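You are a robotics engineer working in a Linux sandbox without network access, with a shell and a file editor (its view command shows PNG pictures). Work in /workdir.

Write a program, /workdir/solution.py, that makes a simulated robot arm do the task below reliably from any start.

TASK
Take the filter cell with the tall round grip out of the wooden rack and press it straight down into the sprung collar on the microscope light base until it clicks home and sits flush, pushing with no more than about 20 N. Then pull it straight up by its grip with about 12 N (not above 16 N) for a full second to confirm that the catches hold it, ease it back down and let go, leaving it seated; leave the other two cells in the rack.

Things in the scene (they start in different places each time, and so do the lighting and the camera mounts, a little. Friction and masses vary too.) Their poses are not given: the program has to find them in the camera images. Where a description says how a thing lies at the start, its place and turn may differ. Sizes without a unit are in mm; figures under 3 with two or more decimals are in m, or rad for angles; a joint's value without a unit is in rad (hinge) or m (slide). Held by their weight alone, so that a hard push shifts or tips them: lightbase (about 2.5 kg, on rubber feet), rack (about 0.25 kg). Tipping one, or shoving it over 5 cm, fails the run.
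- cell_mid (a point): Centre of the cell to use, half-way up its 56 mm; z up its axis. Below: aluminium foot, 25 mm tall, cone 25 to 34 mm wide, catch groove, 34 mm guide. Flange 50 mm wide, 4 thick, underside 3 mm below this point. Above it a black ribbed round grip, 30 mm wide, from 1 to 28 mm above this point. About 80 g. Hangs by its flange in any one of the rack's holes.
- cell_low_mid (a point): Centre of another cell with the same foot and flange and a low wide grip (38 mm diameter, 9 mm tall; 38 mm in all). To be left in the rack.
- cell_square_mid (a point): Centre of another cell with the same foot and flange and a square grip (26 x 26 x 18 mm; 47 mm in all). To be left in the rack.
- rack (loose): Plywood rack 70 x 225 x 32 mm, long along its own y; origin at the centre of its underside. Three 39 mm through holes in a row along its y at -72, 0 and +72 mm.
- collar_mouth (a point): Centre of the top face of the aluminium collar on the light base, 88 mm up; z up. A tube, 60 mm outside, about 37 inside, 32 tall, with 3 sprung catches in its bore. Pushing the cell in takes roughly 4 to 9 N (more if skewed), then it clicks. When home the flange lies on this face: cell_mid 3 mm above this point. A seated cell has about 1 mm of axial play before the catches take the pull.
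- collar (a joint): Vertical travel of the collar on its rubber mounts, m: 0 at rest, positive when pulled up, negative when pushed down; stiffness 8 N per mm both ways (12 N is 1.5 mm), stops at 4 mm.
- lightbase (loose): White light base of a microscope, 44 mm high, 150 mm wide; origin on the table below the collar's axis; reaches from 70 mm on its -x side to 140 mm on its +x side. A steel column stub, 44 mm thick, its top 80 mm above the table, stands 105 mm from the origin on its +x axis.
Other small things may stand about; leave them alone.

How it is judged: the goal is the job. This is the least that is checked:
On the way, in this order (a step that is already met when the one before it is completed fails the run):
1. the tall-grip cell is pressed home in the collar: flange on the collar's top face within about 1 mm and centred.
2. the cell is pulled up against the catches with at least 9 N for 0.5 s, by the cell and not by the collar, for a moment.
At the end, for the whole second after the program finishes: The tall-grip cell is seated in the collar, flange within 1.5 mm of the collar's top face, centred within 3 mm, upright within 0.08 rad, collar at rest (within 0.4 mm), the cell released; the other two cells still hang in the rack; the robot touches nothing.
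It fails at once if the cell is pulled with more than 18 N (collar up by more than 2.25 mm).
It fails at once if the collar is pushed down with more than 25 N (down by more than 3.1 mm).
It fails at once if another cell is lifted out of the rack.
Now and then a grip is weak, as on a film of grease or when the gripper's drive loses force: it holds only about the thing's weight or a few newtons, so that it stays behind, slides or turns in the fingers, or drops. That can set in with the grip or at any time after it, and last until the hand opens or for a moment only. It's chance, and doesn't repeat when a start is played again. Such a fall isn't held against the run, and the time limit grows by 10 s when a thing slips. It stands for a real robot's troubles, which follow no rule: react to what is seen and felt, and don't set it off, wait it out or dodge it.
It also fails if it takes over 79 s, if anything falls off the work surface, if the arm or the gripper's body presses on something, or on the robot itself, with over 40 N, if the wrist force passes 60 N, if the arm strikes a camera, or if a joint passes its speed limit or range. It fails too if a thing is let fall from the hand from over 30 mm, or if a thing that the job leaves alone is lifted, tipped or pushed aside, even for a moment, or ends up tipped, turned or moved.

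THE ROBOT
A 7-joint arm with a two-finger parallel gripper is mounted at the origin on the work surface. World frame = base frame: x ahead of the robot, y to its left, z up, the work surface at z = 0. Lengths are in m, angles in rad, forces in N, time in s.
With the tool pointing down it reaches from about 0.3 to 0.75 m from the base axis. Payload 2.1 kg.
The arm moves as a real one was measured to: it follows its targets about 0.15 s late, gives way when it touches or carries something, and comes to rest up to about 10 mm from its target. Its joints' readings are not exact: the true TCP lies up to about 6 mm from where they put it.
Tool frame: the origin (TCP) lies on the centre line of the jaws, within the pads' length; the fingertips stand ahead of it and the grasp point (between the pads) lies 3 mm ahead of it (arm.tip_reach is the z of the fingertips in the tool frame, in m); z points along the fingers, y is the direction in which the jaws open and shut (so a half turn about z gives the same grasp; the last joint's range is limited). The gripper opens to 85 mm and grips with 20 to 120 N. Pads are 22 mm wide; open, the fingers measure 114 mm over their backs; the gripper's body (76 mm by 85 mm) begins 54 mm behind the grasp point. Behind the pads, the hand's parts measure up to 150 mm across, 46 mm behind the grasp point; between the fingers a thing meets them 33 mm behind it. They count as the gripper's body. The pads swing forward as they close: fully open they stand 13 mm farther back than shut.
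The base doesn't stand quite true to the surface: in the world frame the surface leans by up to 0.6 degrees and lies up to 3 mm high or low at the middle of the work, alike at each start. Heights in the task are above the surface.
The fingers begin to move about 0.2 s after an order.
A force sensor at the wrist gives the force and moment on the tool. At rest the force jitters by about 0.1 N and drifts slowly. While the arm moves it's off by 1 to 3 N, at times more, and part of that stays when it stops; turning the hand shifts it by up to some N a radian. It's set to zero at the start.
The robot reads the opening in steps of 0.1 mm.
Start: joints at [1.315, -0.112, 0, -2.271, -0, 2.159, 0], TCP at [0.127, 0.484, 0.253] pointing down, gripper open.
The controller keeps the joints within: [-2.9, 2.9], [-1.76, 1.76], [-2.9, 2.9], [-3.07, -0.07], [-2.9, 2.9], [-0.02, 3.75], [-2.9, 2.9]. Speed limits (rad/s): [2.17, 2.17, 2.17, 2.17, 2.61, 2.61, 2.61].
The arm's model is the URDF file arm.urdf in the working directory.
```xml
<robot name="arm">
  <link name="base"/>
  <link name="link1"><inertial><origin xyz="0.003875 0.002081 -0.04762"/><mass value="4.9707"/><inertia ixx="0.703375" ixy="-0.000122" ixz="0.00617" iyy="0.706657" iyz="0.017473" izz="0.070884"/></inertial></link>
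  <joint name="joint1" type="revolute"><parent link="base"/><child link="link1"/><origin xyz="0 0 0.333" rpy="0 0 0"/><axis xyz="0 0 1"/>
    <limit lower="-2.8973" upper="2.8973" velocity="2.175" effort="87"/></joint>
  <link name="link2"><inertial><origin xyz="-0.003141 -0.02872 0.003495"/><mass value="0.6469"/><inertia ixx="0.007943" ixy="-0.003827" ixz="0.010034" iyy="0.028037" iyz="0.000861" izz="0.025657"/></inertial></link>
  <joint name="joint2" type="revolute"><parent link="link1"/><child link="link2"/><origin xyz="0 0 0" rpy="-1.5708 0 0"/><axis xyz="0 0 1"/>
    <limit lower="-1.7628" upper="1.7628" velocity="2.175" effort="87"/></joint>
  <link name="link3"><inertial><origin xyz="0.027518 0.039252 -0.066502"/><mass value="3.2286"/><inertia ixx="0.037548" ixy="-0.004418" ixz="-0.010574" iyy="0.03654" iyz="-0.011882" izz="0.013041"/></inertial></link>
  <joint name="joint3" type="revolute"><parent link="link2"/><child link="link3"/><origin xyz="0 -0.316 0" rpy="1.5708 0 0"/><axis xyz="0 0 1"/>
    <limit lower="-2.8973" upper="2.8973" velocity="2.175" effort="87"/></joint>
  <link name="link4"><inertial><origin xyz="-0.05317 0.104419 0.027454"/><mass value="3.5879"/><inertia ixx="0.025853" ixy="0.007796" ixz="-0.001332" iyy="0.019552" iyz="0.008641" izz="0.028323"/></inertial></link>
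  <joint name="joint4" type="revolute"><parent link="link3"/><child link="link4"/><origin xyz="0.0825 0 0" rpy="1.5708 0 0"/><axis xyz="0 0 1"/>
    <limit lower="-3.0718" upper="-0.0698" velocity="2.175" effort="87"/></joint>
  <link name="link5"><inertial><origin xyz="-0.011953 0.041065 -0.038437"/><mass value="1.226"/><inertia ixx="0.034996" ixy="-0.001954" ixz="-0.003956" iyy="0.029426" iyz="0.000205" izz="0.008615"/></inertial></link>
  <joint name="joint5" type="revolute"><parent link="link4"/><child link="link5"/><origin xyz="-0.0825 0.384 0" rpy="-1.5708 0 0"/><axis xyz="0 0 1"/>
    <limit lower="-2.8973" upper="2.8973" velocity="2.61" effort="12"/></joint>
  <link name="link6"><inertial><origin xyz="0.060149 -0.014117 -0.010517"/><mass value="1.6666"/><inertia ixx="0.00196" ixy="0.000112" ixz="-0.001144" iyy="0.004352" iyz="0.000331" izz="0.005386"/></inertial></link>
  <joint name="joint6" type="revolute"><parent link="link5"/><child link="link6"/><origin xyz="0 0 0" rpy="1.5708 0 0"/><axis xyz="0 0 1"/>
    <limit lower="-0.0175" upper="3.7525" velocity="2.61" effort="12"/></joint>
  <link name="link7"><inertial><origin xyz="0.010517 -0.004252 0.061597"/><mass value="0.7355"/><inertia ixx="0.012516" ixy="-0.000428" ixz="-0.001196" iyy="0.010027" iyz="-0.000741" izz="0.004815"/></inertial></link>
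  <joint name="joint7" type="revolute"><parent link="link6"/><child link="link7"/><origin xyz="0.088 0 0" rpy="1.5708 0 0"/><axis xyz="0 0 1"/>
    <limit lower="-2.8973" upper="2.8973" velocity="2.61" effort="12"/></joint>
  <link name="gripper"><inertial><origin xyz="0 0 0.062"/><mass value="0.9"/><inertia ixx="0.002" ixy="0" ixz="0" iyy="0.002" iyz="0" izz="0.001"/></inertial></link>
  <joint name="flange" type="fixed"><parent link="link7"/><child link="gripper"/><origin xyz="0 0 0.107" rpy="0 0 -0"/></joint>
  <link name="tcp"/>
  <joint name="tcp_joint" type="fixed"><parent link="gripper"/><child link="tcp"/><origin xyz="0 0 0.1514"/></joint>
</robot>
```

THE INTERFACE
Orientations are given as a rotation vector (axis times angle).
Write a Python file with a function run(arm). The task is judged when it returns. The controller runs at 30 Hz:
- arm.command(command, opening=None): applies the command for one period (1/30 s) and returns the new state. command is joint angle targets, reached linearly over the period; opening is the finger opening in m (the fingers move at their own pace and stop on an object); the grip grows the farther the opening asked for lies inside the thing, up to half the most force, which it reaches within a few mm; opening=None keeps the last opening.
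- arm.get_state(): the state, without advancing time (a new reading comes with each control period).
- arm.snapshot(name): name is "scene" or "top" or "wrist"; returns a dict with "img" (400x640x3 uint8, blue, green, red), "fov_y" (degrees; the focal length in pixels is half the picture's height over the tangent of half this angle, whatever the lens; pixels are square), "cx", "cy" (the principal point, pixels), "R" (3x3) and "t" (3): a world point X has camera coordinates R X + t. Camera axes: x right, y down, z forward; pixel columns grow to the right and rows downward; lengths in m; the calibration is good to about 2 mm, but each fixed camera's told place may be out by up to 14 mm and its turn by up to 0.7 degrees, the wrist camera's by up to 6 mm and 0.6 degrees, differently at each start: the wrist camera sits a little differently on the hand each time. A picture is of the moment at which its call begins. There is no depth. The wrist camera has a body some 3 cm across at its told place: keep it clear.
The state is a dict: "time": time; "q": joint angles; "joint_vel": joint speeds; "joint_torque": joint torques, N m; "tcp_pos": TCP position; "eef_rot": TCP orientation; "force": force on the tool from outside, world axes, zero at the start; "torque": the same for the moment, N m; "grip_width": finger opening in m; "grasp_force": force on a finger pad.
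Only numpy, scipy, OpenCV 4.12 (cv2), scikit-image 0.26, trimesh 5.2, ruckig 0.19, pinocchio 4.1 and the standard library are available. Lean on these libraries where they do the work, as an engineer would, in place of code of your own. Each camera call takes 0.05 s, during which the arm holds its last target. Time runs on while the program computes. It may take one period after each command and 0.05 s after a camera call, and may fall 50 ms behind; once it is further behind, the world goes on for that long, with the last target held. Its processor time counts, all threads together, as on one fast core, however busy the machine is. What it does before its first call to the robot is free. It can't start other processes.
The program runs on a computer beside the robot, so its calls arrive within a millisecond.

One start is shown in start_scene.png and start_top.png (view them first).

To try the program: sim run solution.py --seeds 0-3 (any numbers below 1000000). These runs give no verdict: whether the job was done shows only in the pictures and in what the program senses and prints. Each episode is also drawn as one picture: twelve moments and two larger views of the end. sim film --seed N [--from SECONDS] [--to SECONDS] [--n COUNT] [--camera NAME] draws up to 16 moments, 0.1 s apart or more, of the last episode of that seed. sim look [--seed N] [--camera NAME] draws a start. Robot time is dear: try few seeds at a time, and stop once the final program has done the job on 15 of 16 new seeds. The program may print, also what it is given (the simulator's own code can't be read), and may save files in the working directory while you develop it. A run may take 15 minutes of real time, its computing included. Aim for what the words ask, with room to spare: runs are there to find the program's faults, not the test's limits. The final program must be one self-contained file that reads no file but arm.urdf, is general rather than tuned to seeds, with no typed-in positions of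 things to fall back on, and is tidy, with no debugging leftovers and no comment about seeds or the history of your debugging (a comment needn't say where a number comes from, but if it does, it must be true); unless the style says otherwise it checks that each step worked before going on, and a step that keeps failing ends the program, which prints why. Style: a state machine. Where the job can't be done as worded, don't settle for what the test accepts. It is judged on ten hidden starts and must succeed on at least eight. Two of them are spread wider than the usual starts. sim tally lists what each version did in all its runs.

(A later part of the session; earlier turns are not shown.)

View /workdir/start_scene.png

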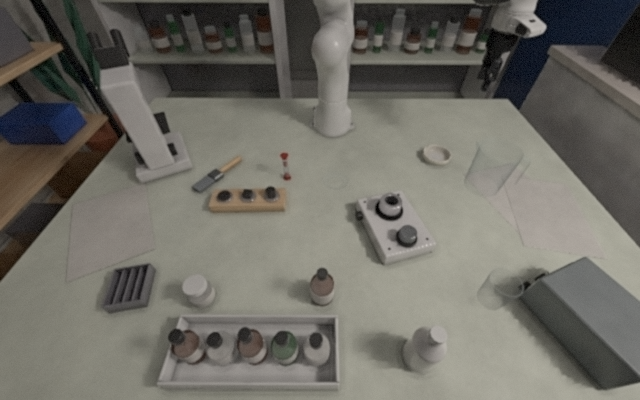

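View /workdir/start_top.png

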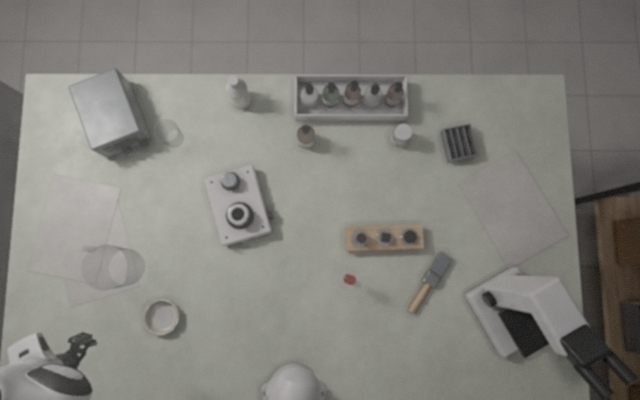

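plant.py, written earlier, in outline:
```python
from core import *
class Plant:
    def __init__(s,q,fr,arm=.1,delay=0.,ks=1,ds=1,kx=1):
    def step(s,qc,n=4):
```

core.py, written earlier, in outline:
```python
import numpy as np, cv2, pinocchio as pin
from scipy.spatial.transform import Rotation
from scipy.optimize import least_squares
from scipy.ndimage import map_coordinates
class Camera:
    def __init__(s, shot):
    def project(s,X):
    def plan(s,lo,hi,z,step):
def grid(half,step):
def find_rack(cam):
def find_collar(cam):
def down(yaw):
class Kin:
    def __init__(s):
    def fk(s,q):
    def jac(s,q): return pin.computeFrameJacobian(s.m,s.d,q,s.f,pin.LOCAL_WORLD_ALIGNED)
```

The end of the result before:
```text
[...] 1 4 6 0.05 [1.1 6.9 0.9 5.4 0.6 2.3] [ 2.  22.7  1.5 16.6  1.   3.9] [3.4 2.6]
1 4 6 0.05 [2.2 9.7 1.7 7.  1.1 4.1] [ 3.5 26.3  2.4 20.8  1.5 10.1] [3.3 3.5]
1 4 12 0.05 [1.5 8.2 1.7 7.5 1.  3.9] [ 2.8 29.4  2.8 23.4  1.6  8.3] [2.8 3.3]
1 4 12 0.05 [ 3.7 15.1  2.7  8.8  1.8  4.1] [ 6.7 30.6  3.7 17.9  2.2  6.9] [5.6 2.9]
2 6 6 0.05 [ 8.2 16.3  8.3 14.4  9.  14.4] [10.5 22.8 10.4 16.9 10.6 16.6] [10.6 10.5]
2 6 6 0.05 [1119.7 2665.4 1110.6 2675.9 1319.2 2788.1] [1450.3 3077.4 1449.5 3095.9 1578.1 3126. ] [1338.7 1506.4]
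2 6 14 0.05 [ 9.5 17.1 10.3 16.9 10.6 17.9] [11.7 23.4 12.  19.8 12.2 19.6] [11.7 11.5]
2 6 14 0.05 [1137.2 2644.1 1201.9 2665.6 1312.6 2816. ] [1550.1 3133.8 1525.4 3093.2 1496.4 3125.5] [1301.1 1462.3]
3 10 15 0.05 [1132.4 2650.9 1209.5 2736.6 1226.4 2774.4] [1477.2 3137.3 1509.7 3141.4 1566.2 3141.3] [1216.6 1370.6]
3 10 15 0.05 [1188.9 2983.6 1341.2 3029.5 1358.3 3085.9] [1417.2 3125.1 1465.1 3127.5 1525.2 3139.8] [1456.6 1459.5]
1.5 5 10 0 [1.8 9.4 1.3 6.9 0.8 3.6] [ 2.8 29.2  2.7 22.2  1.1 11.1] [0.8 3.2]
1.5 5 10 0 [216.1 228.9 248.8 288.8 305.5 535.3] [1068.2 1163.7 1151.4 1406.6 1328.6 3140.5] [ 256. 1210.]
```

```bash
cd /workdir; cat > tune.py <<'E'
from plant import *
np.set_printoptions(precision=1,suppress=True,linewidth=200)
q0=np.array([1.315,-.112,0,-2.271,0,2.159,0])
FR=np.array([1.1,1.1,.5,.4,.5,.9,.35])
def trial(g,ki,fk,ks,lag,P):
    p,R=K.fk(q0);yaw=1.315;qr=q0.copy();b=np.zeros(7);s=np.zeros(7);q=q0.copy();out=[];H=[q0]*(lag+1);dev=[]
    for tp,ty,T in (((.55,.2,.22),0,2.5),((.55,.2,.16),1.2,1.5),((.55,-.2,.2),0,2.5),((.55,-.13,.11),0,1.2),((.552,-.132,.11),0,.4),((.552,-.132,.06),0,1.5),((.552,-.132,.063),0,.4),((.552,-.132,.12),0,1.5)):
        p0,y0=p,yaw;n=int(T*30);E=[];d=0
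        for i in range(1,n+61):
            u=min(i/n,1);u=u**3*(10-15*u+6*u*u);p=p0+(np.array(tp)-p0)*u;yaw=y0+(ty-y0)*u
            qr=K.ik(p,down(yaw),qr);H=H[1:]+[qr]
            e=H[0]-q; J=K.jac(q); Kk=np.diag(KQ)+J.T@(KX[:,None]*J); D=np.diag(KD)+J.T@(KXD[:,None]*J)
            b+=DT*ki*np.clip(e,-.004,.004)
            s=np.clip(s+(H[-1]-H[-2])/.001+ks*DT*np.clip(e/.003,-1,1),-1,1)
            q=P.step(H[-1]+np.linalg.solve(Kk,fk*FR*s+D@(H[-1]-H[-2])/DT*.8)+b+g*e)
            pp,RR=K.fk(q); d=max(d,np.linalg.norm((pp-p)[:2]))
            if i>=n:E.append([np.linalg.norm(pp-p)*1e3,np.linalg.norm(pin.log3(RR@down(yaw).T)[:2])*1e3])
        E=np.array(E);out.append(np.r_[E[10:20].max(0),E[20:35].max(0),E[35:].max(0)]);dev.append(d*1e3)
    print(g,ki,fk,ks,lag,np.mean(out,0),np.max(out,0),np.array(dev)[[5,7]])
for a in((.6,3,.8,0,2),(.6,3,.8,1,2),(.6,3,.8,3,2),(.6,3,1,1,2),(.6,3,.8,1,3),(.6,1.5,.8,1,2),(.3,2,.8,1,2),(.6,5,.8,1,2)):
    trial(*a,Plant(q0,[1.1,1.1,.5,.3,.7,.95,.35],.11,1.2,.85,1.2,1.36))
    trial(*a,Plant(q0,[1.1,1.1,.9,.9,.7,.95,.35],.1,2.1,1,1,1.3))
E
OMP_NUM_THREADS=1 python3 tune.py
```

```text
0.6 3 0.8 0 2 [1.9 2.8 1.7 3.  1.5 3.3] [4.1 5.2 4.1 6.2 4.1 6.7] [2.  2.7]
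0.6 3 0.8 0 2 [2.6 2.5 2.4 2.  2.1 1.8] [5.4 5.8 5.4 5.3 5.4 5.3] [2.  4.2]
0.6 3 0.8 1 2 [1.4 1.7 1.2 1.9 0.9 2.1] [2.5 2.5 2.5 3.  2.2 3.5] [0.8 1.5]
0.6 3 0.8 1 2 [2.3 1.9 2.1 1.7 1.1 1.6] [3.6 4.1 3.  2.1 3.  4.3] [1.  2.1]
0.6 3 0.8 3 2 [1.1 1.3 0.8 1.8 0.5 1.3] [2.  2.3 1.3 2.6 1.2 2.1] [1.4 1.6]
0.6 3 0.8 3 2 [1.8 2.5 1.2 2.  0.6 1.2] [3.6 3.9 2.1 4.1 1.2 2.2] [0.9 0.9]
0.6 3 1 1 2 [1.7 3.1 1.7 3.6 1.2 3.8] [ 3.4  9.5  3.4 11.1  2.5 10.7] [1.1 0.8]
0.6 3 1 1 2 [2.6 2.6 2.3 3.5 1.4 2.7] [5.2 6.6 5.  6.6 4.  4.2] [1.2 1.7]
0.6 3 0.8 1 3 [1.1 1.9 0.9 1.5 0.7 0.8] [2.1 4.8 2.2 4.7 2.  1.9] [1.2 0.7]
0.6 3 0.8 1 3 [1.6 1.4 1.5 1.1 1.2 1. ] [2.5 2.4 2.5 1.8 2.4 1.8] [0.9 2.3]
0.6 1.5 0.8 1 2 [1.3 2.3 1.2 2.1 0.9 1.7] [2.6 5.9 2.5 5.7 1.5 3.6] [0.6 1.5]
0.6 1.5 0.8 1 2 [2.6 3.4 2.3 3.  1.8 2.5] [5.3 8.7 4.3 7.5 2.8 5.4] [1.  1.3]
0.3 2 0.8 1 2 [1.7 2.3 1.5 2.  1.1 1.9] [3.5 7.6 3.3 6.9 2.1 4.1] [1.2 2. ]
0.3 2 0.8 1 2 [3.1 3.1 2.8 2.7 2.  2.2] [4.8 9.3 3.7 7.7 3.8 4.7] [0.6 1.7]
0.6 5 0.8 1 2 [1.2 2.9 1.2 2.9 1.  2.7] [ 3.3 11.3  3.1 11.4  2.2 10.8] [1.1 0.5]
0.6 5 0.8 1 2 [2.3 2.3 1.8 2.6 1.3 2. ] [4.6 4.1 4.6 3.7 2.8 4.1] [1.  2.2]
```

```bash
cd /workdir; cat > vis.py <<'E'
"""Seat the tall-grip filter cell in the sprung collar and prove that the catches hold it."""
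import itertools
from collections import deque

import cv2
import numpy as np
import pinocchio as pin
from scipy.ndimage import map_coordinates
from scipy.optimize import least_squares, linear_sum_assignment
from scipy.spatial.transform import Rotation

cv2.setNumThreads(1)

DT = 1 / 30
UP = np.array([0.0, 0.0, 1.0])

# Things (m). A cell is placed by the centre of its flange's top face.
RACK_HALF = (0.035, 0.1125)
HOLES = (-0.072, 0.0, 0.072)
RACK_FLANGE_Z = 0.036
FLANGE_R, FLANGE_T = 0.025, 0.004
GRIP_R, GRIP_H = 0.015, 0.027
LOW_GRIP_R, LOW_GRIP_H = 0.019, 0.009
SQUARE_HALF, SQUARE_H = 0.013, 0.018
FOOT_H = 0.025
COLLAR_Z, BORE_R, COLLAR_R = 0.088, 0.0185, 0.030
WORK_AREA = ((0.2, -0.55), (0.85, 0.55))


class StepFailed(Exception):
    """A step's check did not pass."""


# ---------------------------------------------------------------- vision

class View:
    """One picture and the pose of the camera that took it."""

    def __init__(self, shot, hand=None):
        self.img = np.asarray(shot["img"])
        self.focal = self.img.shape[0] / 2 / np.tan(np.radians(shot["fov_y"]) / 2)
        self.principal = np.array([shot["cx"], shot["cy"]])
        self.told_axes = np.asarray(shot["R"], float).T
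        self.told_place = -self.told_axes @ np.asarray(shot["t"], float)
        self.axes, self.place = self.told_axes, self.told_place
        self.hand = hand
        blue, green, red = cv2.split(cv2.GaussianBlur(self.img.astype(np.float32), (0, 0), 0.7))
        self.light = np.log((blue + green + red) / 3 + 20)
        self.warmth = (red - blue) / (red + blue + 20)

    def remount(self, mount):
        """Correct the wrist camera's told pose: a shift in tool axes, a turn in camera axes."""
        self.place = self.told_place + self.hand[1] @ mount[:3]
        self.axes = self.told_axes @ pin.exp3(np.array(mount[3:6]))
        return self

    def project(self, points):
        local = (points - self.place) @ self.axes
        return self.focal * local[..., :2] / local[..., 2:] + self.principal

    def on_plane(self, pixels, point, normal=UP):
        """Where the rays through these pixels meet a plane."""
        rays = np.c_[(pixels - self.principal) / self.focal, np.ones(len(pixels))] @ self.axes.T
        return self.place + rays * ((point - self.place) @ normal / (rays @ normal))[:, None]

    def sample(self, channel, points):
        pixels = self.project(points)
        return map_coordinates(channel, [pixels[..., 1], pixels[..., 0]], order=1, mode="nearest")

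    def plan(self, channel, area, z, step):
        """The channel redrawn as a map of the level plane at height z, and that map's points."""
        xs, ys = (np.arange(lo, hi, step) for lo, hi in zip(*area))
        points = np.stack(np.meshgrid(xs, ys, [z], indexing="ij"), -1)[:, :, 0]
        return self.sample(channel, points), points


def around(point, half):
    return point[:2] - half, point[:2] + half


def kernel_grid(half, step):
    ticks = np.arange(-round(half / step), round(half / step) + 1) * step
    return np.meshgrid(ticks, ticks, indexing="ij")


def mean_under(image, mask):
    return cv2.filter2D(image, -1, (mask / mask.sum()).astype(np.float32))


def peak(score):
    return np.unravel_index(score.argmax(), score.shape)


def spokes(count):
    angles = np.arange(count) * 2 * np.pi / count
    return np.c_[np.cos(angles), np.sin(angles), np.zeros(count)]


def find_rack(view, area, yaws, step):
    """Centre and yaw of the wood-coloured bar with three colourless spots."""
    warmth, points = view.plan(view.warmth, area, RACK_FLANGE_Z, step)
    wood = np.clip((warmth - np.percentile(warmth, 40)) / 0.12, 0, 1).astype(np.float32)
    x, y = kernel_grid(0.14, step)
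    found = []
    for yaw in yaws:
        u, v = x * np.cos(yaw) + y * np.sin(yaw), y * np.cos(yaw) - x * np.sin(yaw)
        to_hole = np.min([np.hypot(u, v - hole) for hole in HOLES], axis=0)
        outside = np.maximum(abs(u) - RACK_HALF[0], abs(v) - RACK_HALF[1])
        bare = (outside < 0) & (to_hole > FLANGE_R)
        rest = (outside < 0.015) & ~bare
        score = cv2.filter2D(wood, -1, (bare / bare.sum() - rest / rest.sum()).astype(np.float32))
        found.append((score.max(), points[peak(score)], yaw))
    score, centre, yaw = max(found, key=lambda f: f[0])
    if score < 0.25:
        raise StepFailed("the rack is not in the picture")
    return centre, yaw


def find_collar(view, area, mount_ring):
    """Centre of the dark bore in its bright face, which from afar has a dark ring round it."""
    step = 0.002
    light, points = view.plan(view.light, area, COLLAR_Z, step)
    x, y = kernel_grid(0.06, step)
    r, sector = np.hypot(x, y), np.floor(np.arctan2(y, x) / np.pi * 3) % 6
    face = np.min([mean_under(light, (r > 0.021) & (r < 0.028) & (sector == k))
                   for k in range(6)], axis=0)
    score = face - mean_under(light, r < 0.014)
    if mount_ring:
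        ring = mean_under(light, (r > 0.032) & (r < 0.038))
        deck = mean_under(light, (r > 0.048) & (r < 0.058))
        score = np.minimum(score, 2 * (np.minimum(face, deck) - ring) + 0.2)
    if score.max() < 0.3:
        raise StepFailed("the collar is not in the picture")
    return points[peak(score)]


def rim_pixels(view, channel, centre, radius, reach, least, directions=spokes(72)):
    """Pixels near a circle at which the channel rises most steeply outward."""
    step, span = 0.00025, 6
    radii = radius + np.arange(-reach - span * step / 2, reach + span * step / 2, step)
    profiles = view.sample(channel, centre + directions[:, None] * radii[:, None])
    rise = profiles[:, span:] - profiles[:, :-span]
    at = rise.argmax(axis=1)
    good = (rise.max(axis=1) > least) & (at > 0) & (at < rise.shape[1] - 1)
    return view.project(centre + directions * (radii[at] + span * step / 2)[:, None])[good]


def rim_misfit(view, pixels, centre, radius, normal=UP):
    """How far, in mm, the pixels lie outside a circle."""
    return 1e3 * (np.linalg.norm(view.on_plane(pixels, centre, normal) - centre, axis=1) - radius)


def robust_fit(misfit, start, scale):
    return least_squares(misfit, start, x_scale=scale, loss="soft_l1", f_scale=0.4,
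                         ftol=1e-4, max_nfev=25).x


def bore_pixels(view, guess):
    centre = find_collar(view, around(guess, 0.07), mount_ring=False)
    pixels = rim_pixels(view, view.light, centre, BORE_R, 0.004, 0.12)
    if len(pixels) < 36:
        raise StepFailed("the collar's bore has no clear edge")
    return centre, pixels


def fit_collar_and_mount(rims, guess):
    """Collar mouth and camera-mount error from the bore's edge, seen with the hand turned."""
    spread = np.r_[[0.004] * 3, [0.005] * 3, 0.1, 0.1, 0.006, 0.0005]
    prior = np.r_[np.zeros(6), guess, BORE_R]

    def edges(x):
        return np.concatenate([rim_misfit(v.remount(x), p, x[6:9], x[9]) for v, p in rims])

    x = robust_fit(lambda x: np.r_[edges(x), (x - prior) / spread], prior, 1e-3)
    if np.median(abs(edges(x))) > 0.8:
        raise StepFailed("the views of the collar disagree")
    return x[6:9], x[:6], x[9], np.median(abs(edges(x)))


def flange_pixels(view, centre, reach):
    """Edge of a flange against the wood, but for the side that a tall grip would hide."""
    directions = spokes(72)
    hidden = view.on_plane(view.project(centre + GRIP_H * UP)[None], centre)[0]
    clear = np.linalg.norm(centre + FLANGE_R * directions - hidden, axis=1) > GRIP_R + 0.006
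    return rim_pixels(view, view.warmth, centre, FLANGE_R, reach, 0.02, directions[clear])


def fit_flange(views, guess):
    """Centre of a flange in the rack; the guess's height counts as a prior."""
    centre = guess
    for reach in (0.007, 0.003):
        rims = [(v, flange_pixels(v, centre, reach)) for v in views]
        if min(len(pixels) for _, pixels in rims) < 20:
            raise StepFailed("a flange in the rack has no clear edge")

        def misfit(x):
            edges = [rim_misfit(v, pixels, x[:3], x[3]) for v, pixels in rims]
            return np.concatenate(edges + [[(x[2] - guess[2]) / 0.003, (x[3] - FLANGE_R) / 0.001]])

        centre = robust_fit(misfit, np.r_[centre, FLANGE_R], 1e-3)[:3]
    return centre


def outline_score(view, centre, outline, normals):
    """Share of a level outline that is darker inside than outside, at its best small shift."""
    shifts = 0.001 * np.array(list(itertools.product(range(-2, 3), range(-2, 3), [0])))
    points = centre + shifts[:, None] + outline
    rise = (view.sample(view.light, points + 0.001 * normals)
            - view.sample(view.light, points - 0.001 * normals))
    return np.clip(rise / 0.2, -0.3, 1).mean(axis=1).max()


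def grip_scores(view, flange):
    """How well the tall, the low and the square grip each match the top of this cell."""
    circle = spokes(48)
    side = np.c_[np.full(12, SQUARE_HALF), np.linspace(-0.9, 0.9, 12) * SQUARE_HALF, np.zeros(12)]
    square = []
    for yaw in np.radians(np.arange(0, 90, 7.5)):
        turns = [pin.exp3((yaw + k * np.pi / 2) * UP) for k in range(4)]
        square.append(outline_score(view, flange + SQUARE_H * UP,
                                    np.vstack([side @ turn.T for turn in turns]),
                                    np.repeat([turn[:, 0] for turn in turns], 12, axis=0)))
    return [outline_score(view, flange + GRIP_H * UP, GRIP_R * circle, circle),
            outline_score(view, flange + LOW_GRIP_H * UP, LOW_GRIP_R * circle, circle),
            max(square)]
E
cat > t2.py <<'E'
from vis import *
import pickle,glob,time
np.set_printoptions(precision=2,suppress=True,linewidth=200)
for f in sorted(glob.glob('d/ex1*')):
    D=pickle.load(open(f,'rb')); t=time.time()
    top=View(D['top']); cp=find_collar(top,WORK_AREA,True); rp,ra=find_rack(top,WORK_AREA,np.radians(np.arange(-90,90,6)),.004)
    V=[View(sh,(s['tcp_pos'],Rotation.from_rotvec(s['eef_rot']).as_matrix())) for sh,s in D['shots']]
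    B=[bore_pixels(v,cp) for v in V[:5]]; print(np.array([b[0] for b in B])[:,:2].ravel()*1e3,[len(b[1]) for b in B])
    for idx in([0,1,2,3,4],[0,2,3],[0,2,4],[0,3,4],[1,3,4]):
        c,m,r,e=fit_collar_and_mount([(V[i],B[i][1]) for i in idx],B[0][0]); print(idx,c*1e3,m*1e3,r*1e3,e)
    for v in V:v.remount(m)
    for i in (5,10):
        rp2,ra2=find_rack(V[i],around(rp,.15),ra+np.radians(np.arange(-8,9,2)),.002); print(rp2*1e3,ra2,ra)
        F=[fit_flange([V[i]],rp2+h*np.array([-np.sin(ra2),np.cos(ra2),0])) for h in HOLES]; print(np.array(F).ravel()*1e3)
        print(np.array([grip_scores(V[i],x) for x in F]))
    print(time.time()-t)
E
OMP_NUM_THREADS=1 python3 t2.py
```

```text
[554. 216. 554. 218. 554. 218. 554. 222. 546. 216.] [72, 72, 72, 72, 70]
[0, 1, 2, 3, 4] [548.01 221.12  90.95] [ 0.05  0.17  0.85 10.77 17.89 29.62] 18.95903116730543 0.12762513365698058
[0, 2, 3] [548.66 221.73  90.5 ] [-0.3   2.55  0.78 11.51 27.71  1.18] 19.01059207275636 0.1118839942500123
[0, 2, 4] [548.24 221.44  90.61] [-0.42  2.92  0.91 12.3  27.91  1.18] 18.947392903533437 0.13052658251405147
[0, 3, 4] [548.56 221.42  90.67] [-1.15  1.68  0.91  8.83 23.68  0.63] 18.998460352828737 0.12805573248308827
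[1, 3, 4] [547.91 221.69  96.84] [-1.05 -3.06  0.63 -0.49 -0.33 10.67] 18.65198325111251 0.14011504940883263
[ 532. -120.   36.] -0.20943951023931956 -0.20943951023931956
[ 516.76 -190.68   35.98  533.62 -120.48   36.26  549.48  -49.68   35.86]
[[0.74 0.44 0.46]
 [0.56 0.57 0.82]
 [0.4  0.92 0.4 ]]
[ 528. -116.   36.] -0.24434609527920614 -0.20943951023931956
[ 517.6  -187.98   36.01  533.07 -117.7    35.9   549.74  -47.04   35.83]
[[0.5  0.35 0.35]
 [0.3  0.4  0.4 ]
 [0.12 0.93 0.39]]
0.4396553039550781
[612. 148. 612. 152. 612. 152. 606. 152. 610. 146.] [72, 71, 70, 70, 64]
[0, 1, 2, 3, 4] [607.22 147.63  94.74] [-0.31  7.49  0.02 10.52 25.87 27.58] 18.559740556725874 0.18285911497925578
[0, 2, 3] [607.39 147.68  94.52] [ 0.37  9.9   1.01 13.32 35.29  1.15] 18.460656896048516 0.16379926466555778
[0, 2, 4] [607.07 147.57  94.45] [-0.14 10.02  0.91 12.8  35.36  1.17] 18.463446406324714 0.186719740626156
[0, 3, 4] [607.35 147.45  97.34] [ 1.17  9.35  1.29 13.52 32.07  0.6 ] 18.274685667721844 0.1770294934337821
[1, 3, 4] [607.24 147.56  96.41] [-2.31  2.19  0.38 -0.45 -0.64 11.16] 18.603678204840982 0.19243476258734918
[ 670. -122.   36.] 0.4188790204786391 0.4188790204786391
[ 699.8  -189.4    36.15  671.21 -122.16   36.13  642.64  -55.53   36.  ]
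[[0.5  0.52 0.96]
 [0.48 0.98 0.45]
 [0.99 0.57 0.6 ]]
[ 670. -120.   36.] 0.4188790204786391 0.4188790204786391
[ 700.4  -186.51   36.27  671.54 -119.3    36.17  642.68  -52.55   36.07]
[[0.33 0.69 0.85]
 [0.21 0.69 0.26]
 [0.94 0.41 0.47]]
0.43704771995544434
[526. 246. 526. 250. 526. 250. 524. 250. 526. 244.] [70, 54, 52, 69, 72]
[0, 1, 2, 3, 4] [523.69 245.11  98.05] [ 4.49  6.14  0.65 18.24 17.76 29.43] 18.4678047744135 0.16867069597691423
[0, 2, 3] [523.72 245.44  97.68] [ 4.6   8.42  1.18 19.86 27.27  1.11] 18.4283556580611 0.1755544808163638
[0, 2, 4] [523.49 245.3   98.24] [ 4.54  8.54  0.96 20.07 27.18  1.13] 18.42758061501528 0.1836695365693749
[0, 3, 4] [523.68 245.29  97.27] [ 3.86  7.69  1.36 17.61 24.07  0.56] 18.46766128124714 0.18627926833067812
[1, 3, 4] [523.65 245.25 100.16] [ 1.1   2.45  1.36 -0.47 -1.42 12.61] 18.46215418478976 0.1616830188407789
[ 558. -178.   36.] -0.20943951023931956 -0.20943951023931956
[ 541.96 -248.33   36.1   558.26 -177.29   36.03  574.89 -106.44   36.16]
[[0.5  0.51 1.  ]
 [0.98 0.54 0.61]
 [0.37 0.97 0.37]]
[ 558. -174.   36.] -0.20943951023931956 -0.20943951023931956
[ 543.07 -246.04   36.15  559.28 -174.84   36.11  575.51 -103.82   36.2 ]
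[[0.5  0.61 0.98]
 [0.64 0.4  0.53]
 [0.23 0.87 0.44]]
0.44205594062805176
```

```bash
cd /workdir; cat > mot.py <<'E'


# ---------------------------------------------------------------- motion

def pointing_down(yaw):
    c, s = np.cos(yaw), np.sin(yaw)
    return np.array([[c, s, 0], [s, -c, 0], [0, 0, -1.0]])


class Robot:
    """A pose servo round the arm's soft joint controller, whose friction leaves it short."""

    # Approximate model of the arm's own controller, used for feed-forward.
    JOINT_SPRING = np.diag([40, 30, 50, 25, 35, 25, 10.0])
    JOINT_DAMPER = np.diag([4, 6, 5, 5, 3, 2, 1.0])
    TOOL_SPRING = np.diag([400, 400, 400, 15, 15, 15.0])
    TOOL_DAMPER = np.diag([37, 37, 37, 2, 2, 2.0])
    FRICTION = np.array([0.9, 0.9, 0.4, 0.3, 0.4, 0.7, 0.28])
    GIVE_SPRING = 1000.0            # N/m, vertical, while the hand gives way
    IK_JOINTS = [0, 1, 3, 4, 5, 6]  # joint 3 stays put, which keeps the elbow up

    def __init__(self, arm):
        self.model = pin.buildModelFromUrdf("arm.urdf")
        self.data = self.model.createData()
        self.frame = self.model.getFrameId("tcp")
        self.arm = arm
        self.state = arm.get_state()
        self.plan = deque([np.array(self.state["q"])] * 4, maxlen=4)
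        self.goal, self.goal_axes = self.pose_at(self.plan[-1])
        self.trim, self.rub = np.zeros(7), np.zeros(7)
        self.opening = None
        self.forces = deque([np.zeros(3)], maxlen=10)
        self.zero = np.zeros(3)

    @property
    def time(self):
        return self.state["time"]

    @property
    def place(self):
        return np.array(self.state["tcp_pos"])

    @property
    def axes(self):
        return pin.exp3(np.array(self.state["eef_rot"]))

    @property
    def width(self):
        return self.state["grip_width"]

    @property
    def force(self):
        return np.mean(list(self.forces)[-3:], axis=0) - self.zero

    def tare(self):
        self.zero = np.mean(self.forces, axis=0)

    def pose_at(self, q):
        pin.framesForwardKinematics(self.model, self.data, q)
        pose = self.data.oMf[self.frame]
        return pose.translation.copy(), pose.rotation.copy()

    def jacobian(self, q):
        return pin.computeFrameJacobian(self.model, self.data, q, self.frame, pin.LOCAL_WORLD_ALIGNED)

    def joints_for(self, place, axes):
        q = self.plan[-1].copy()
        for _ in range(10):
            now, now_axes = self.pose_at(q)
            error = np.r_[place - now, pin.log3(axes @ now_axes.T)]
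            if abs(error).max() < 1e-6:
                if np.all((q > self.model.lowerPositionLimit + 0.05) & (q < self.model.upperPositionLimit - 0.05)):
                    return q
                break
            q[self.IK_JOINTS] += np.linalg.solve(self.jacobian(q)[:, self.IK_JOINTS], error)
        raise StepFailed("a pose is out of the arm's reach")

    def tick(self, give=0):
        """One period of servoing to the goal. With give = +1 (pulling up) or -1 (pressing
        down) the hand hangs from the goal's height on a vertical spring instead."""
        q = np.array(self.state["q"])
        jac = self.jacobian(q)
        place, torque = self.goal.copy(), np.zeros(7)
        if give:
            place[2] = self.place[2]
            torque = jac[2] * self.GIVE_SPRING * (self.goal[2] - place[2])
        self.plan.append(self.joints_for(place, self.goal_axes))
        stride = self.plan[-1] - self.plan[-2]
        error = self.plan[-1 if give else 0] - q
        heading = stride
        if give:
            heading = np.zeros(7)
            heading[self.IK_JOINTS] = give * 1e-4 * np.linalg.inv(jac[:, self.IK_JOINTS])[:, 2]
        self.trim = np.clip(self.trim + 3 * DT * np.clip(error, -0.004, 0.004), -0.04, 0.04)
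        self.rub = np.clip(self.rub + heading / 0.001 + 3 * DT * np.clip(error / 0.003, -1, 1), -1, 1)
        torque = torque + self.FRICTION * self.rub
        if not give:
            torque += 0.8 * (self.JOINT_DAMPER + jac.T @ self.TOOL_DAMPER @ jac) @ stride / DT
        spring = self.JOINT_SPRING + jac.T @ self.TOOL_SPRING @ jac
        target = self.plan[-1] + self.trim + 0.6 * error + np.linalg.solve(spring, torque)
        self.state = self.arm.command(target, self.opening)
        self.forces.append(np.array(self.state["force"]))

    def wait(self, seconds):
        for _ in range(round(seconds / DT)):
            self.tick()

    def move(self, place, axes=None, speed=0.25, watch=None):
        """Straight minimum-jerk move at this mean speed; watch() is called every period."""
        start, start_axes = self.goal.copy(), self.goal_axes
        turn = np.zeros(3) if axes is None else pin.log3(axes @ start_axes.T)
        length, angle = np.linalg.norm(place - start), np.linalg.norm(turn)
        seconds = max(length / speed, angle / 0.8, 3 * np.sqrt(length), np.sqrt(angle), 0.3)
        for u in np.linspace(0, 1, round(seconds / DT) + 1)[1:]:
            share = u ** 3 * (10 - 15 * u + 6 * u * u)
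            self.goal = start + share * (place - start)
            self.goal_axes = pin.exp3(share * turn) @ start_axes
            self.tick()
            if watch:
                watch()

    def settle(self, within=0.001, seconds=1.5):
        self.wait(0.35)
        for _ in range(round(seconds / DT)):
            if np.linalg.norm(self.place - self.goal) < within and abs(self.state["joint_vel"]).max() < 0.015:
                return
            self.tick()

    def look(self, mount=np.zeros(6)):
        view = View(self.arm.snapshot("wrist"), (self.place, self.axes)).remount(mount)
        self.tick()
        return view
E
cat > ex2.py <<'E'
exec(open('vis.py').read()+open('mot.py').read())
import pickle,time
def run(arm):
    np.set_printoptions(precision=1,suppress=True,linewidth=200)
    r=Robot(arm); top=View(arm.snapshot('top')); cp=find_collar(top,WORK_AREA,True)
    c=np.array([cp[0]+.015,cp[1],.16]); V=[]
    def see(n):
        t=r.time; r.settle(); v=r.look(); V.append((v,r.state)); 
        print(n,round(r.time-t,2),(r.place-r.goal)*1e3,pin.log3(r.axes@r.goal_axes.T)*1e3,r.force)
    r.move(c+[0,0,.08],pointing_down(0)); see('hi')
    r.move(c); see('down')
    for d in ([0,.02,0],[0,-.02,0],[.02,0,0],[-.02,0,0],[0,0,-.025]):
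        r.move(c+d); see('off'); r.move(c); see(d)
    r.move(c+[0,0,.08]); see('hi')
    for y in (1.3,-1.3):
        r.move(cp+[.015*np.cos(y),.015*np.sin(y),.072],pointing_down(y)); see(y)
    pickle.dump([(dict(img=v.img,fov_y=59.40684048032097,cx=v.principal[0],cy=v.principal[1],R=v.told_axes.T,t=-v.told_axes.T@v.told_place),v.hand,s) for v,s in V]+[cp],open(f'd/ex2_{time.time_ns()}.pkl','wb'))
E
sim run ex2.py --seeds 2-3
cat > t3.py <<'E'
from vis import *
import pickle,glob,time
np.set_printoptions(precision=2,suppress=True,linewidth=200)
for f in sorted(glob.glob('d/ex2*')):
    D=pickle.load(open(f,'rb')); cp=D.pop(); V=[View(a,b) for a,b,s in D]; B=[bore_pixels(v,cp) for v in V]
    for v,(c,p),d in zip(V,B,D):
        x=robust_fit(lambda x:rim_misfit(v,p,np.r_[x[:2],.092],x[2]),np.r_[c[:2],.0185],1e-3); print((v.hand[0]-cp)*1e3,x*1e3,d[2]['joint_torque'])
    c,m,r,e=fit_collar_and_mount([(v,b[1]) for v,b in zip(V,B)],B[0][0]); print(c*1e3,m*1e3,r*1e3,e)
E
python3 t3.py
```

```text
seed 2: ran (38.83 s)
  peaks (forces smoothed over 0.04 s; joint_speed as a share of its limit): {'wrist_N': 2.22, 'joint_speed': 0.56}
  printed:
    hi 1.92 [-0.6 -0.2 -0.5] [-1.2  2.2 -0.4] [-0.4 -0.2  0.4]
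    down 1.85 [-0.2 -0.1 -0.4] [-0.7  1.4  0.1] [-0.3 -0.4 -0. ]
    off 1.92 [-0.5  0.  -0.5] [-0.9  1.7  0.8] [-0.2 -0.5 -0.1]
    [0, 0.02, 0] 1.92 [-0.2 -0.1  0.3] [ 0.3 -0.6  0.5] [-0.5 -0.1  0.2]
    off 1.92 [ 0.4 -0.2  0.7] [ 0.9 -2.   1.2] [-0.4 -0.3 -0. ]
    [0, -0.02, 0] 1.92 [-0.1  0.1 -0.5] [-0.7  1.1 -0.1] [-0.2  0.1  0.1]
    off 1.92 [ 0.5 -0.7 -0.4] [-0.2 -0.3 -0.3] [-0.1 -0.2  0.1]
    [0.02, 0, 0] 1.92 [-1.  -0.4 -0.3] [-1.3  2.7 -1.1] [-0.2 -0.1 -0.4]
    off 1.22 [ 0.6  0.3 -0.5] [-0.1  0.4  3.4] [-0.2 -0.3  0.2]
    [-0.02, 0, 0] 1.92 [-0.1 -0.  -0.3] [-0.8  1.3  1.5] [-0.2 -0.5  0.1]
    off 1.78 [ 0.   0.1 -0.2] [-0.7  1.3  0.1] [-0.6 -0.6  0.2]
    [0, 0, -0.025] 1.72 [-0.5 -0.2 -0. ] [ 0.3 -0.6 -0. ] [-0.3 -0.4 -0. ]
    hi 1.85 [-0.9 -0.4 -0.2] [-1.  2. -0.] [-0.3 -0.3  0. ]
    1.3 0.42 [ 0.1 -0.1  0.5] [ 0.4 -0.6  6.4] [-0.1 -0.1 -0.1]
    -1.3 0.42 [-0.  0. -0.] [-0.   0.1 -9.3] [-0.6  0.3 -0. ]
seed 3: ran (37.32 s, 0.05 s of it while the program computed)
  peaks (forces smoothed over 0.04 s; joint_speed as a share of its limit): {'wrist_N': 2.31, 'joint_speed': 0.57}
  printed:
    hi 1.15 [-0.6  0.4  0.3] [ 0.2  0.5 -3. ] [ 0.  -0.6 -0.4]
    down 1.68 [-0.5 -0.2  0.6] [ 0.3 -1.   0. ] [ 0.3 -0.3 -0.4]
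    off 1.92 [-1.4  0.1 -0.3] [-0.8  2.3  1.7] [-0.1 -0.5 -0.4]
    [0, 0.02, 0] 1.92 [1.1 0.3 0.1] [ 0.8 -2.6 -0.7] [-0.2 -0.5 -0.3]
    off 1.92 [1.5 0.  0.2] [ 1.  -3.   1.3] [ 0.  -0.2 -0.5]
    [0, -0.02, 0] 1.52 [-0.4 -0.4  0. ] [-0.2  0.7  2.6] [-0.4 -0.7 -0.3]
    off 1.92 [ 0.5 -0.1  0.2] [ 0.2 -2.5 -1.7] [ 0.2 -0.2 -0.6]
    [0.02, 0, 0] 1.92 [-0.7 -0.1 -0. ] [-0.6  2.5  1.7] [ 0.4 -0.5 -0.3]
    off 1.28 [ 0.7  0.4 -0.2] [ 0.8 -0.7  2.6] [-0.  -0.2 -0.4]
    [-0.02, 0, 0] 1.92 [ 0.4 -1.4 -0.4] [-0.6 -0.6 -1.5] [ 0.2 -0.4 -0.5]
    off 1.82 [ 0.3  0.1 -0. ] [-0.2  0.6  0.9] [ 0.2 -0.6 -0.2]
    [0, 0, -0.025] 1.22 [-0.4 -0.1 -0.8] [-0.4  1.3  0. ] [-0.1 -0.5 -0.7]
    hi 1.78 [-0.1  0.1 -0.4] [-0.4  1.4 -0.1] [ 0.1 -0.5 -0. ]
    1.3 0.42 [-0.1  0.2  0.4] [ 0.2 -0.3  6.5] [ 0.  -0.  -0.4]
    -1.3 0.42 [-0. -0. -0.] [-0.   0.1 -9.3] [-0.2 -0.4 -0.1]
seed 2 drawn, picture: /workdir/pics/film_7_2.png
seed 3 drawn, picture: /workdir/pics/film_7_3.png
2 run
[ 14.63   0.63 152.61] [552.89 189.58  18.98] [  0.04 -36.71  -0.66  22.67   0.51   2.32  -0.35]
[14.21 -0.25 72.48] [552.18 192.01  19.16] [  0.63 -36.13  -0.51  22.38   0.37   2.27  -0.37]
[13.7 20.3 72.1] [552.83 191.87  19.15] [  0.77 -36.81  -0.48  22.27   0.41   3.44   0.38]
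[16.15  0.26 72.07] [552.18 192.03  19.14] [ -1.03 -38.92   0.88  22.18   0.45   2.08  -0.36]
[ 16.67 -20.41  72.16] [551.51 192.17  19.08] [ -1.03 -39.02   0.89  21.28   0.46   1.82  -0.15]
[14.54  0.03 72.08] [552.21 192.09  19.15] [  0.83 -39.01  -0.28  21.28   0.37   2.21   0.38]
[34.82 -0.37 71.49] [551.95 191.46  19.09] [ -0.79 -38.19   0.02  22.51   0.38   3.07  -0.39]
[15.15  0.03 72.75] [552.17 191.97  19.16] [ -0.08 -39.25   1.04  21.21   0.39   2.38  -0.01]
[-4.14 -0.09 71.78] [552.44 192.59  19.14] [ -0.34 -35.92   0.87  21.9    0.35   2.78  -0.18]
[14.84 -1.53 71.19] [552.14 192.11  19.17] [ -0.82 -36.44   1.27  22.4    0.39   3.36  -0.34]
[15.11  0.11 46.86] [552.01 192.71  19.22] [ -1.11 -37.32   1.07  21.58   0.4    2.7    0.32]
[14.48 -0.18 71.18] [552.18 192.    19.17] [ -0.97 -37.5    1.09  21.67   0.44   3.54   0.38]
[ 15.16   0.17 151.74] [552.79 189.83  18.89] [ -0.95 -37.98   0.31  22.65   0.47   2.45   0.2 ]
[ 3.97 14.65 72.42] [551.6  192.56  19.27] [  0.48 -35.94   0.05  20.89   0.37   3.44   0.12]
[  4.   -14.48  71.98] [551.88 191.18  19.15] [ -0.9  -38.3    0.15  20.99   0.31   3.67  -0.07]
[551.68 191.52  92.91] [ 2.51  4.93  1.02 10.63 22.42 31.09] 18.798963148761054 0.17246315335131546
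[ 14.08  -0.29 151.16] [446.94 239.8   18.72] [  0.93 -28.44  -0.79  23.45   0.45   3.57  -0.39]
[14.58 -0.19 71.37] [445.98 241.37  18.75] [ -0.08 -30.81  -0.65  21.51   0.4    2.66  -0.36]
[13.85 19.74 70.94] [446.41 241.59  18.83] [  1.01 -31.13  -0.54  21.59   0.35   3.     0.38]
[15.35 -0.17 72.7 ] [445.99 241.31  18.78] [ -0.71 -32.62   0.81  20.45   0.39   3.05  -0.33]
[ 16.31 -20.32  73.28] [445.51 241.1   18.79] [ -1.13 -31.64   0.75  20.37   0.38   2.03  -0.15]
[14.35  0.33 71.24] [446.03 241.35  18.75] [ -0.7  -30.32  -0.51  21.51   0.34   2.83   0.31]
[35.26 -1.46 71.17] [446.12 240.83  18.74] [ -0.87 -31.81   1.03  21.74   0.4    3.38  -0.29]
[14.07  0.55 72.11] [446.07 241.43  18.72] [  1.02 -32.75  -0.44  20.44   0.25   2.51   0.21]
[-4.41  0.23 71.44] [445.89 241.94  18.71] [ -0.1  -30.14   0.56  21.29   0.32   3.19   0.09]
[14.66 -0.89 71.1 ] [445.89 241.33  18.79] [ -1.15 -30.26   0.74  21.41   0.34   3.5   -0.22]
[14.59 -0.15 46.4 ] [445.6  241.83  18.82] [ -0.44 -31.27   0.81  20.71   0.31   2.98   0.38]
[14.92  0.02 72.33] [445.97 241.34  18.78] [ -0.09 -32.56   0.37  20.49   0.3    2.82   0.32]
[ 14.28  -0.32 151.98] [446.99 239.79  18.77] [  0.29 -30.47  -0.35  22.38   0.39   2.43   0.19]
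[ 4.17 14.44 72.56] [441.19 244.12  18.99] [  0.9  -29.72  -0.44  20.16   0.33   3.45   0.13]
[  4.   -14.43  71.97] [444.67 235.84  18.91] [ -0.99 -31.51   0.64  20.24   0.21   3.66  -0.09]
[441.7  239.61  89.46] [-2.1   4.23  0.36 11.01 13.03 25.81] 18.85888898803945 0.1762316718361967
```

```bash
cd /workdir; cat > t4.py <<'E'
from vis import *
from core import Kin
import pickle,glob,time
K=Kin()
np.set_printoptions(precision=2,suppress=True,linewidth=200)
S=[]
for f in sorted(glob.glob('d/ex1*')):
    D=pickle.load(open(f,'rb')); S.append([(View(sh,K.fk(s['q'])),s['q']) for sh,s in D['shots'][:5]]+[D['cp']])
for f in sorted(glob.glob('d/ex2*')):
    D=pickle.load(open(f,'rb')); cp=D.pop(); S.append([(View(a,b),K.ik(*b,s['q'])) for a,b,s in D]+[cp])
E=[]
for s in S:
    cp=s.pop(); B=[bore_pixels(v,cp) for v,q in s]; E.append((B[0][0],[(v,q,b[1]) for (v,q),b in zip(s,B)]))
def res(x,full=True):
    out=[]
    for i,(c,vs) in enumerate(E):
        y=x[9+9*i:18+9*i]
        for v,q,p in vs:
            P,R=K.fk(q+x[:7]); P0,R0=v.hand
            v.place=P+R@(R0.T@(v.told_place-P0)+y[:3]); v.axes=R@R0.T@v.told_axes@pin.exp3(y[3:6])
            n=(p-v.principal)/v.focal; p2=v.principal+v.focal*n*(1+x[8]*(n**2).sum(1,keepdims=True))
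            out.append(rim_misfit(v,p2,c+y[6:],.0185+x[7]))
        if full: out.append(y/np.r_[[.003]*3,[.004]*3,1,1,.004])
    if full: out.append(x[:7]/.015)
    return np.concatenate(out)
r=least_squares(res,np.zeros(9+9*len(E)),x_scale=1e-3,loss='soft_l1',f_scale=.4)
print(r.x[:9]*1e3);print(r.x[9:].reshape(-1,9)*1e3,np.median(abs(res(r.x,False))))
for c,vs in E:
    q=vs[1][1]; P,R=K.fk(q+r.x[:7]); P0,R0=K.fk(q); print((P-P0)*1e3,pin.log3(R@R0.T)*1e3)
E
python3 t4.py
```

```text
[-0.   17.85  1.66  1.32 21.77 -3.81  7.68  0.16 39.06]
[[ -0.91  -2.56  -1.14   1.73   1.94   0.99 -12.8    8.28  -0.29]
 [ -2.94   3.27  -0.57  -0.26   4.33   2.02 -10.91   3.91  -2.78]
 [  0.15   2.69   0.95   0.31   0.31   1.7   -8.76   1.74  -0.04]
 [  0.43   1.41  -0.57  -0.74   1.71  -0.22  -6.48   4.6   -1.12]
 [ -4.62   1.51  -0.96  -4.32  -4.57  -4.54 -10.45   1.08  -2.22]] 0.16037958451878623
[-4.57  2.36 -9.69] [  6.27  25.28 -20.45]
[ -4.17   3.44 -10.45] [ 11.58  23.86 -19.67]
[-4.58  2.17 -9.45] [  5.45  25.32 -20.66]
[ -4.57   2.61 -10.23] [  9.25  24.47 -20.86]
[-4.68  1.36 -9.03] [  3.69  24.99 -21.96]
```

```bash
cd /workdir; python3 - <<'E'
v=open('vis.py').read(); m=open('mot.py').read()
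def rep(s,a,b):
    assert s.count(a)==1,a
    return s.replace(a,b)
def between(s,a,b,new):
    i=s.index(a); j=s.index(b,i); return s[:i]+new+s[j:]
v=between(v,'# ------------------------------------------------------------'+'---- vision','    def project','''# ---------------------------------------------------------------- kinematics

MODEL = pin.buildModelFromUrdf("arm.urdf")
DATA = MODEL.createData()
TCP = MODEL.getFrameId("tcp")


def hand_pose(q):
    pin.framesForwardKinematics(MODEL, DATA, q)
    return DATA.oMf[TCP].translation.copy(), DATA.oMf[TCP].rotation.copy()


def hand_jacobian(q):
    return pin.computeFrameJacobian(MODEL, DATA, q, TCP, pin.LOCAL_WORLD_ALIGNED)


def pointing_down(yaw):
    c, s = np.cos(yaw), np.sin(yaw)
    return np.array([[c, s, 0], [s, -c, 0], [0, 0, -1.0]])


# ---------------------------------------------------------------- vision

class View:
    """One picture and the pose of the camera that took it; q is given for the wrist camera."""

    def __init__(self, shot, q=None):
        self.img = np.asarray(shot["img"])
        self.focal = self.img.shape[0] / 2 / np.tan(np.radians(shot["fov_y"]) / 2)
        self.principal = np.array([shot["cx"], shot["cy"]])
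        self.axes = np.asarray(shot["R"], float).T
        self.place = -self.axes @ np.asarray(shot["t"], float)
        self.q = q
        if q is not None:
            hand, hand_axes = hand_pose(q)
            self.mount = hand_axes.T @ (self.place - hand), hand_axes.T @ self.axes
        blue, green, red = cv2.split(cv2.GaussianBlur(self.img.astype(np.float32), (0, 0), 0.7))
        self.light = np.log((blue + green + red) / 3 + 20)
        self.warmth = (red - blue) / (red + blue + 20)

    def corrected(self, calibration):
        """Apply a calibration: seven joint offsets, then the camera mount's shift and turn."""
        hand, hand_axes = hand_pose(self.q + calibration[:7])
        self.place = hand + hand_axes @ (self.mount[0] + calibration[7:10])
        self.axes = hand_axes @ self.mount[1] @ pin.exp3(calibration[10:13])
        return self

''')
v=between(v,'def fit_collar_and_mount','def flange_pixels','''def fit_collar_and_calibration(rims, guess):
    """Collar mouth and calibration from the bore's edge, seen from two heights and two turns."""
    prior = np.r_[np.zeros(13), guess, BORE_R]
    spread = np.r_[[0.01] * 7, [0.003] * 3, [0.004] * 3, 0.1, 0.1, 0.003, 0.0003]
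    q = rims[0][0].q

    def edges(x):
        return np.concatenate([rim_misfit(v.corrected(x), p, x[13:16], x[16]) for v, p in rims])

    def misfit(x):
        tcp_shift = hand_pose(q + x[:7])[0] - hand_pose(q)[0]
        return np.r_[edges(x), 0.5 * (x - prior) / spread, 0.5 * tcp_shift / 0.003]

    x = robust_fit(misfit, prior, 1e-3)
    if np.median(abs(edges(x))) > 0.8:
        raise StepFailed("the views of the collar disagree")
    return x[13:16], x[:13]


''')
m=between(m,'def pointing_down','class Robot','')
m=between(m,'        self.model = pin','        self.arm = arm','')
m=between(m,'    def pose_at','    def joints_for','''    def calibrate(self, calibration):
        shift = calibration[:7] - self.calibration[:7]
        self.plan.extend([q + shift for q in self.plan])
        self.goal, self.goal_axes = hand_pose(self.plan[-1])
        self.calibration = calibration

''')
m=m.replace('self.pose_at','hand_pose').replace('self.jacobian','hand_jacobian').replace('self.model.','MODEL.')
m=rep(m,'        self.opening = None\n','        self.calibration = np.zeros(13)\n        self.opening = None\n')
m=rep(m,'''    @property
    def place(self):
        return np.array(self.state["tcp_pos"])''','''    @property
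    def q(self):
        return self.state["q"] + self.calibration[:7]

    @property
    def place(self):
        return hand_pose(self.q)[0]''')
m=rep(m,'pin.exp3(np.array(self.state["eef_rot"]))','hand_pose(self.q)[1]')
m=rep(m,'        q = np.array(self.state["q"])\n','        q = self.q\n')
m=rep(m,'command(target,','command(target - self.calibration[:7],')
m=between(m,'    def settle','        self.tick()\n        return view','''    def settle(self, within=0.001, seconds=1.2):
        self.wait(0.3)
        for _ in range(round(seconds / DT)):
            if np.linalg.norm(self.place - self.goal) < within and self.speed < 0.003:
                return
            self.tick()

    def look(self):
        q = np.array(self.arm.get_state()["q"])
        view = View(self.arm.snapshot("wrist"), q).corrected(self.calibration)
''')
m=rep(m,'''    @property
    def width''','''    @property
    def speed(self):
        return np.linalg.norm(hand_jacobian(self.q)[:3] @ self.state["joint_vel"])

    @property
    def width''')
open('vis.py','w').write(v);open('mot.py','w').write(m)
E
cat > job.py <<'E'


# ---------------------------------------------------------------- the job

TRAVEL_Z = 0.21
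TIP = 0.021
class Job:
    def __init__(self, arm):
        self.robot = Robot(arm)
    def go(self):
        r=self.robot
        top = View(r.arm.snapshot("top"))
        collar = find_collar(top, WORK_AREA, True)
        rack, yaw = find_rack(top, WORK_AREA, np.radians(np.arange(-90, 90, 6)), 0.004)
        rims=[]
        for turn,h in ((1.4,.15),(1.4,.06),(0,.06),(0,.14)):
            axes=pointing_down(yaw+turn)
            r.move(collar+.015*axes[:,0]+h*UP,axes); r.settle(.003)
            v=r.look(); collar,p=bore_pixels(v,collar); rims.append((v,p))
        collar,cal=fit_collar_and_calibration(rims,collar); r.calibrate(cal); print(r.time,collar,cal*1e3)
        r.move(np.r_[rack[:2],TRAVEL_Z],axes); r.settle(.003)
        v=r.look(); rack,yaw=find_rack(v,around(rack,.15),yaw+np.radians(np.arange(-6,7,2)),.003)
        rack[2]+=collar[2]-COLLAR_Z
        F=[fit_flange([v],rack+h*np.array([-np.sin(yaw),np.cos(yaw),0])) for h in HOLES]
        S=np.array([grip_scores(v,x) for x in F]); print(S)
        cell=F[linear_sum_assignment(S.T,maximize=True)[1][0]]
        axes=pointing_down(yaw)
        r.move(cell+.1*UP+.02*axes[:,0],axes); r.settle(.002); v2=r.look(); c2=fit_flange([v2],cell); c3=fit_flange([v,v2],cell); print(r.time,cell,c2,c3,grip_scores(v2,c2)); cell=c3
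        r.opening=.042
        r.move(cell+(TIP+.04)*UP); r.settle(); r.look()
        r.move(cell+(TIP+.012)*UP,speed=.03); r.wait(.4); r.tare()
        while r.force[2]<3.5 and r.place[2]>cell[2]+TIP-.012:
            r.goal[2]-=.008*DT; r.tick()
        print(r.time,'touch',r.place-cell,r.force); tz=r.place[2]
        r.move(np.r_[cell[:2],tz+.0035]); r.settle(); r.opening=.018; r.wait(1.)
        print(r.time,r.width,r.state['grasp_force'],r.force,r.place-cell); r.look()
        held=r.axes.T@(cell-r.place); held[1]=0; print(held)
        r.move(r.goal+.035*UP,speed=.04); r.look(); r.move(np.r_[r.goal[:2],.18]); r.look()
        seat=collar+FLANGE_T*UP-axes@held
        r.move(np.r_[seat[:2],.18]); r.look(); r.move(seat+.033*UP); r.settle(); r.look(); r.wait(.3); r.tare()
        def lean(F,vmax):
            f=r.force; r.goal[2]+=DT*np.clip(.002*(f[2]-F),-vmax,vmax)
            r.goal[:2]+=DT*.001*(f[:2]-np.clip(f[:2],-1.5,1.5)); r.tick(give=-1 if F>=0 else 1)
        for i in range(200): lean(15,.012)
        r.look(); print(r.time,'pressed',r.place-seat,r.force)
        for i in range(170): lean(-12,.012)
        print(r.time,'pulled',r.place-seat,r.force)
        for i in range(80): lean(0,.012)
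        print(r.time,'eased',r.place-seat,r.force)
        r.goal=r.place; r.opening=.06; r.wait(1); r.look(); r.move(r.goal+.06*UP); r.settle(.003); r.look(); r.move(r.goal-.06*axes[:,0]+.03*UP); r.settle(.003); r.look()
def run(arm):
    np.set_printoptions(precision=4,suppress=True,linewidth=200)
    Job(arm).go()
E
cat > rec.py <<'E'

_run=run
def run(arm):
    import pickle,time,zlib
    L=[];S=[]
    class A:
        tip_reach=arm.tip_reach
        def get_state(s): return arm.get_state()
        def command(s,q,o=None):
            x=arm.command(q,o); L.append((np.array(q),o,x)); return x
        def snapshot(s,n):
            st=arm.get_state(); x=arm.snapshot(n); S.append((n,x,st)); return x
    try: _run(A())
    finally:
        name=f'd/r_{zlib.crc32(S[0][1]["t"].tobytes())%100000:05d}.pkl'; print(name)
        pickle.dump((L,S),open(name,'wb'))
E
cat > mk.sh <<'E'
cat vis.py mot.py job.py > solution.py; cat solution.py rec.py > dev.py
E
cat > show.py <<'E'
import pickle,sys,cv2,numpy as np
L,S=pickle.load(open(sys.argv[1],'rb')); a=int(sys.argv[2]) if len(sys.argv)>2 else 0
I=[]
for k,(n,x,s) in list(enumerate(S))[a:a+12]:
    im=(255*(x['img']/255.)**.7).astype(np.uint8); cv2.putText(im,f"{k} t={s['time']:.1f}",(5,20),0,.7,(0,0,255),2); I.append(im)
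while len(I)%3: I.append(I[0]*0)
cv2.imwrite('m.png',np.vstack([np.hstack(I[i:i+3]) for i in range(0,len(I),3)]))
E
cat > tr.py <<'E'
import pickle,sys,numpy as np
from scipy.spatial.transform import Rotation as R
np.set_printoptions(precision=1,suppress=True,linewidth=200,floatmode='fixed')
L,S=pickle.load(open(sys.argv[1],'rb')); a,b,n=map(float,sys.argv[2:5])
for q,o,s in [l for l in L if a<=l[2]['time']<=b][::int(n)]:
    print(f"{s['time']:.2f}",s['tcp_pos']*1e3,R.from_rotvec(s['eef_rot']).as_matrix()[:2,2]*1e3,s['force'],s['torque'].round(2).tolist(),f"{s['grip_width']*1e3:.1f} {s['grasp_force']:.0f}")
E
sh mk.sh; sim run dev.py --seeds 0
```

```text
seed 0: ran (47.43 s, 0.12 s of it while the program computed)
  peaks (forces smoothed over 0.04 s; joint_speed as a share of its limit): {'wrist_N': 18.9, 'joint_speed': 0.58}
  printed:
    8.7333 [0.6057 0.1481 0.0917] [-2.438   1.5441 -2.192  -2.2906 17.9777  0.1245  0.9084 -0.954   4.6239  3.4711  7.4454 10.4162  1.3865]
    [[0.4643 0.397  0.7244]
     [0.5022 0.8581 0.4571]
     [0.9888 0.6049 0.662 ]]
    13.3667 [ 0.6394 -0.054   0.0396] [ 0.6405 -0.0522  0.0393] [ 0.6406 -0.0524  0.0351] [np.float32(0.8554198), np.float32(0.5019012), np.float32(0.64191145)]
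    18.75 touch [ 0.0001 -0.0001  0.0215] [-0.7761 -0.3381  3.9498]
    21.1167 0.02827 59.288796186447144 [ 0.1923 -0.1957  0.882 ] [-0.0008 -0.      0.025 ]
    [0.0008 0.     0.025 ]
    33.6833 pressed [ 0.0002 -0.0002 -0.0051] [ 0.6498  0.1169 15.0143]
    39.35 pulled [0.0003 0.0002 0.0009] [  1.5649   1.7188 -12.2508]
    42.0167 eased [ 0.0009 -0.0003 -0.0017] [ 0.2214  0.3238 -0.054 ]
    d/r_63305.pkl
seed 0 drawn, picture: /workdir/pics/film_8_0.png
1 run
```

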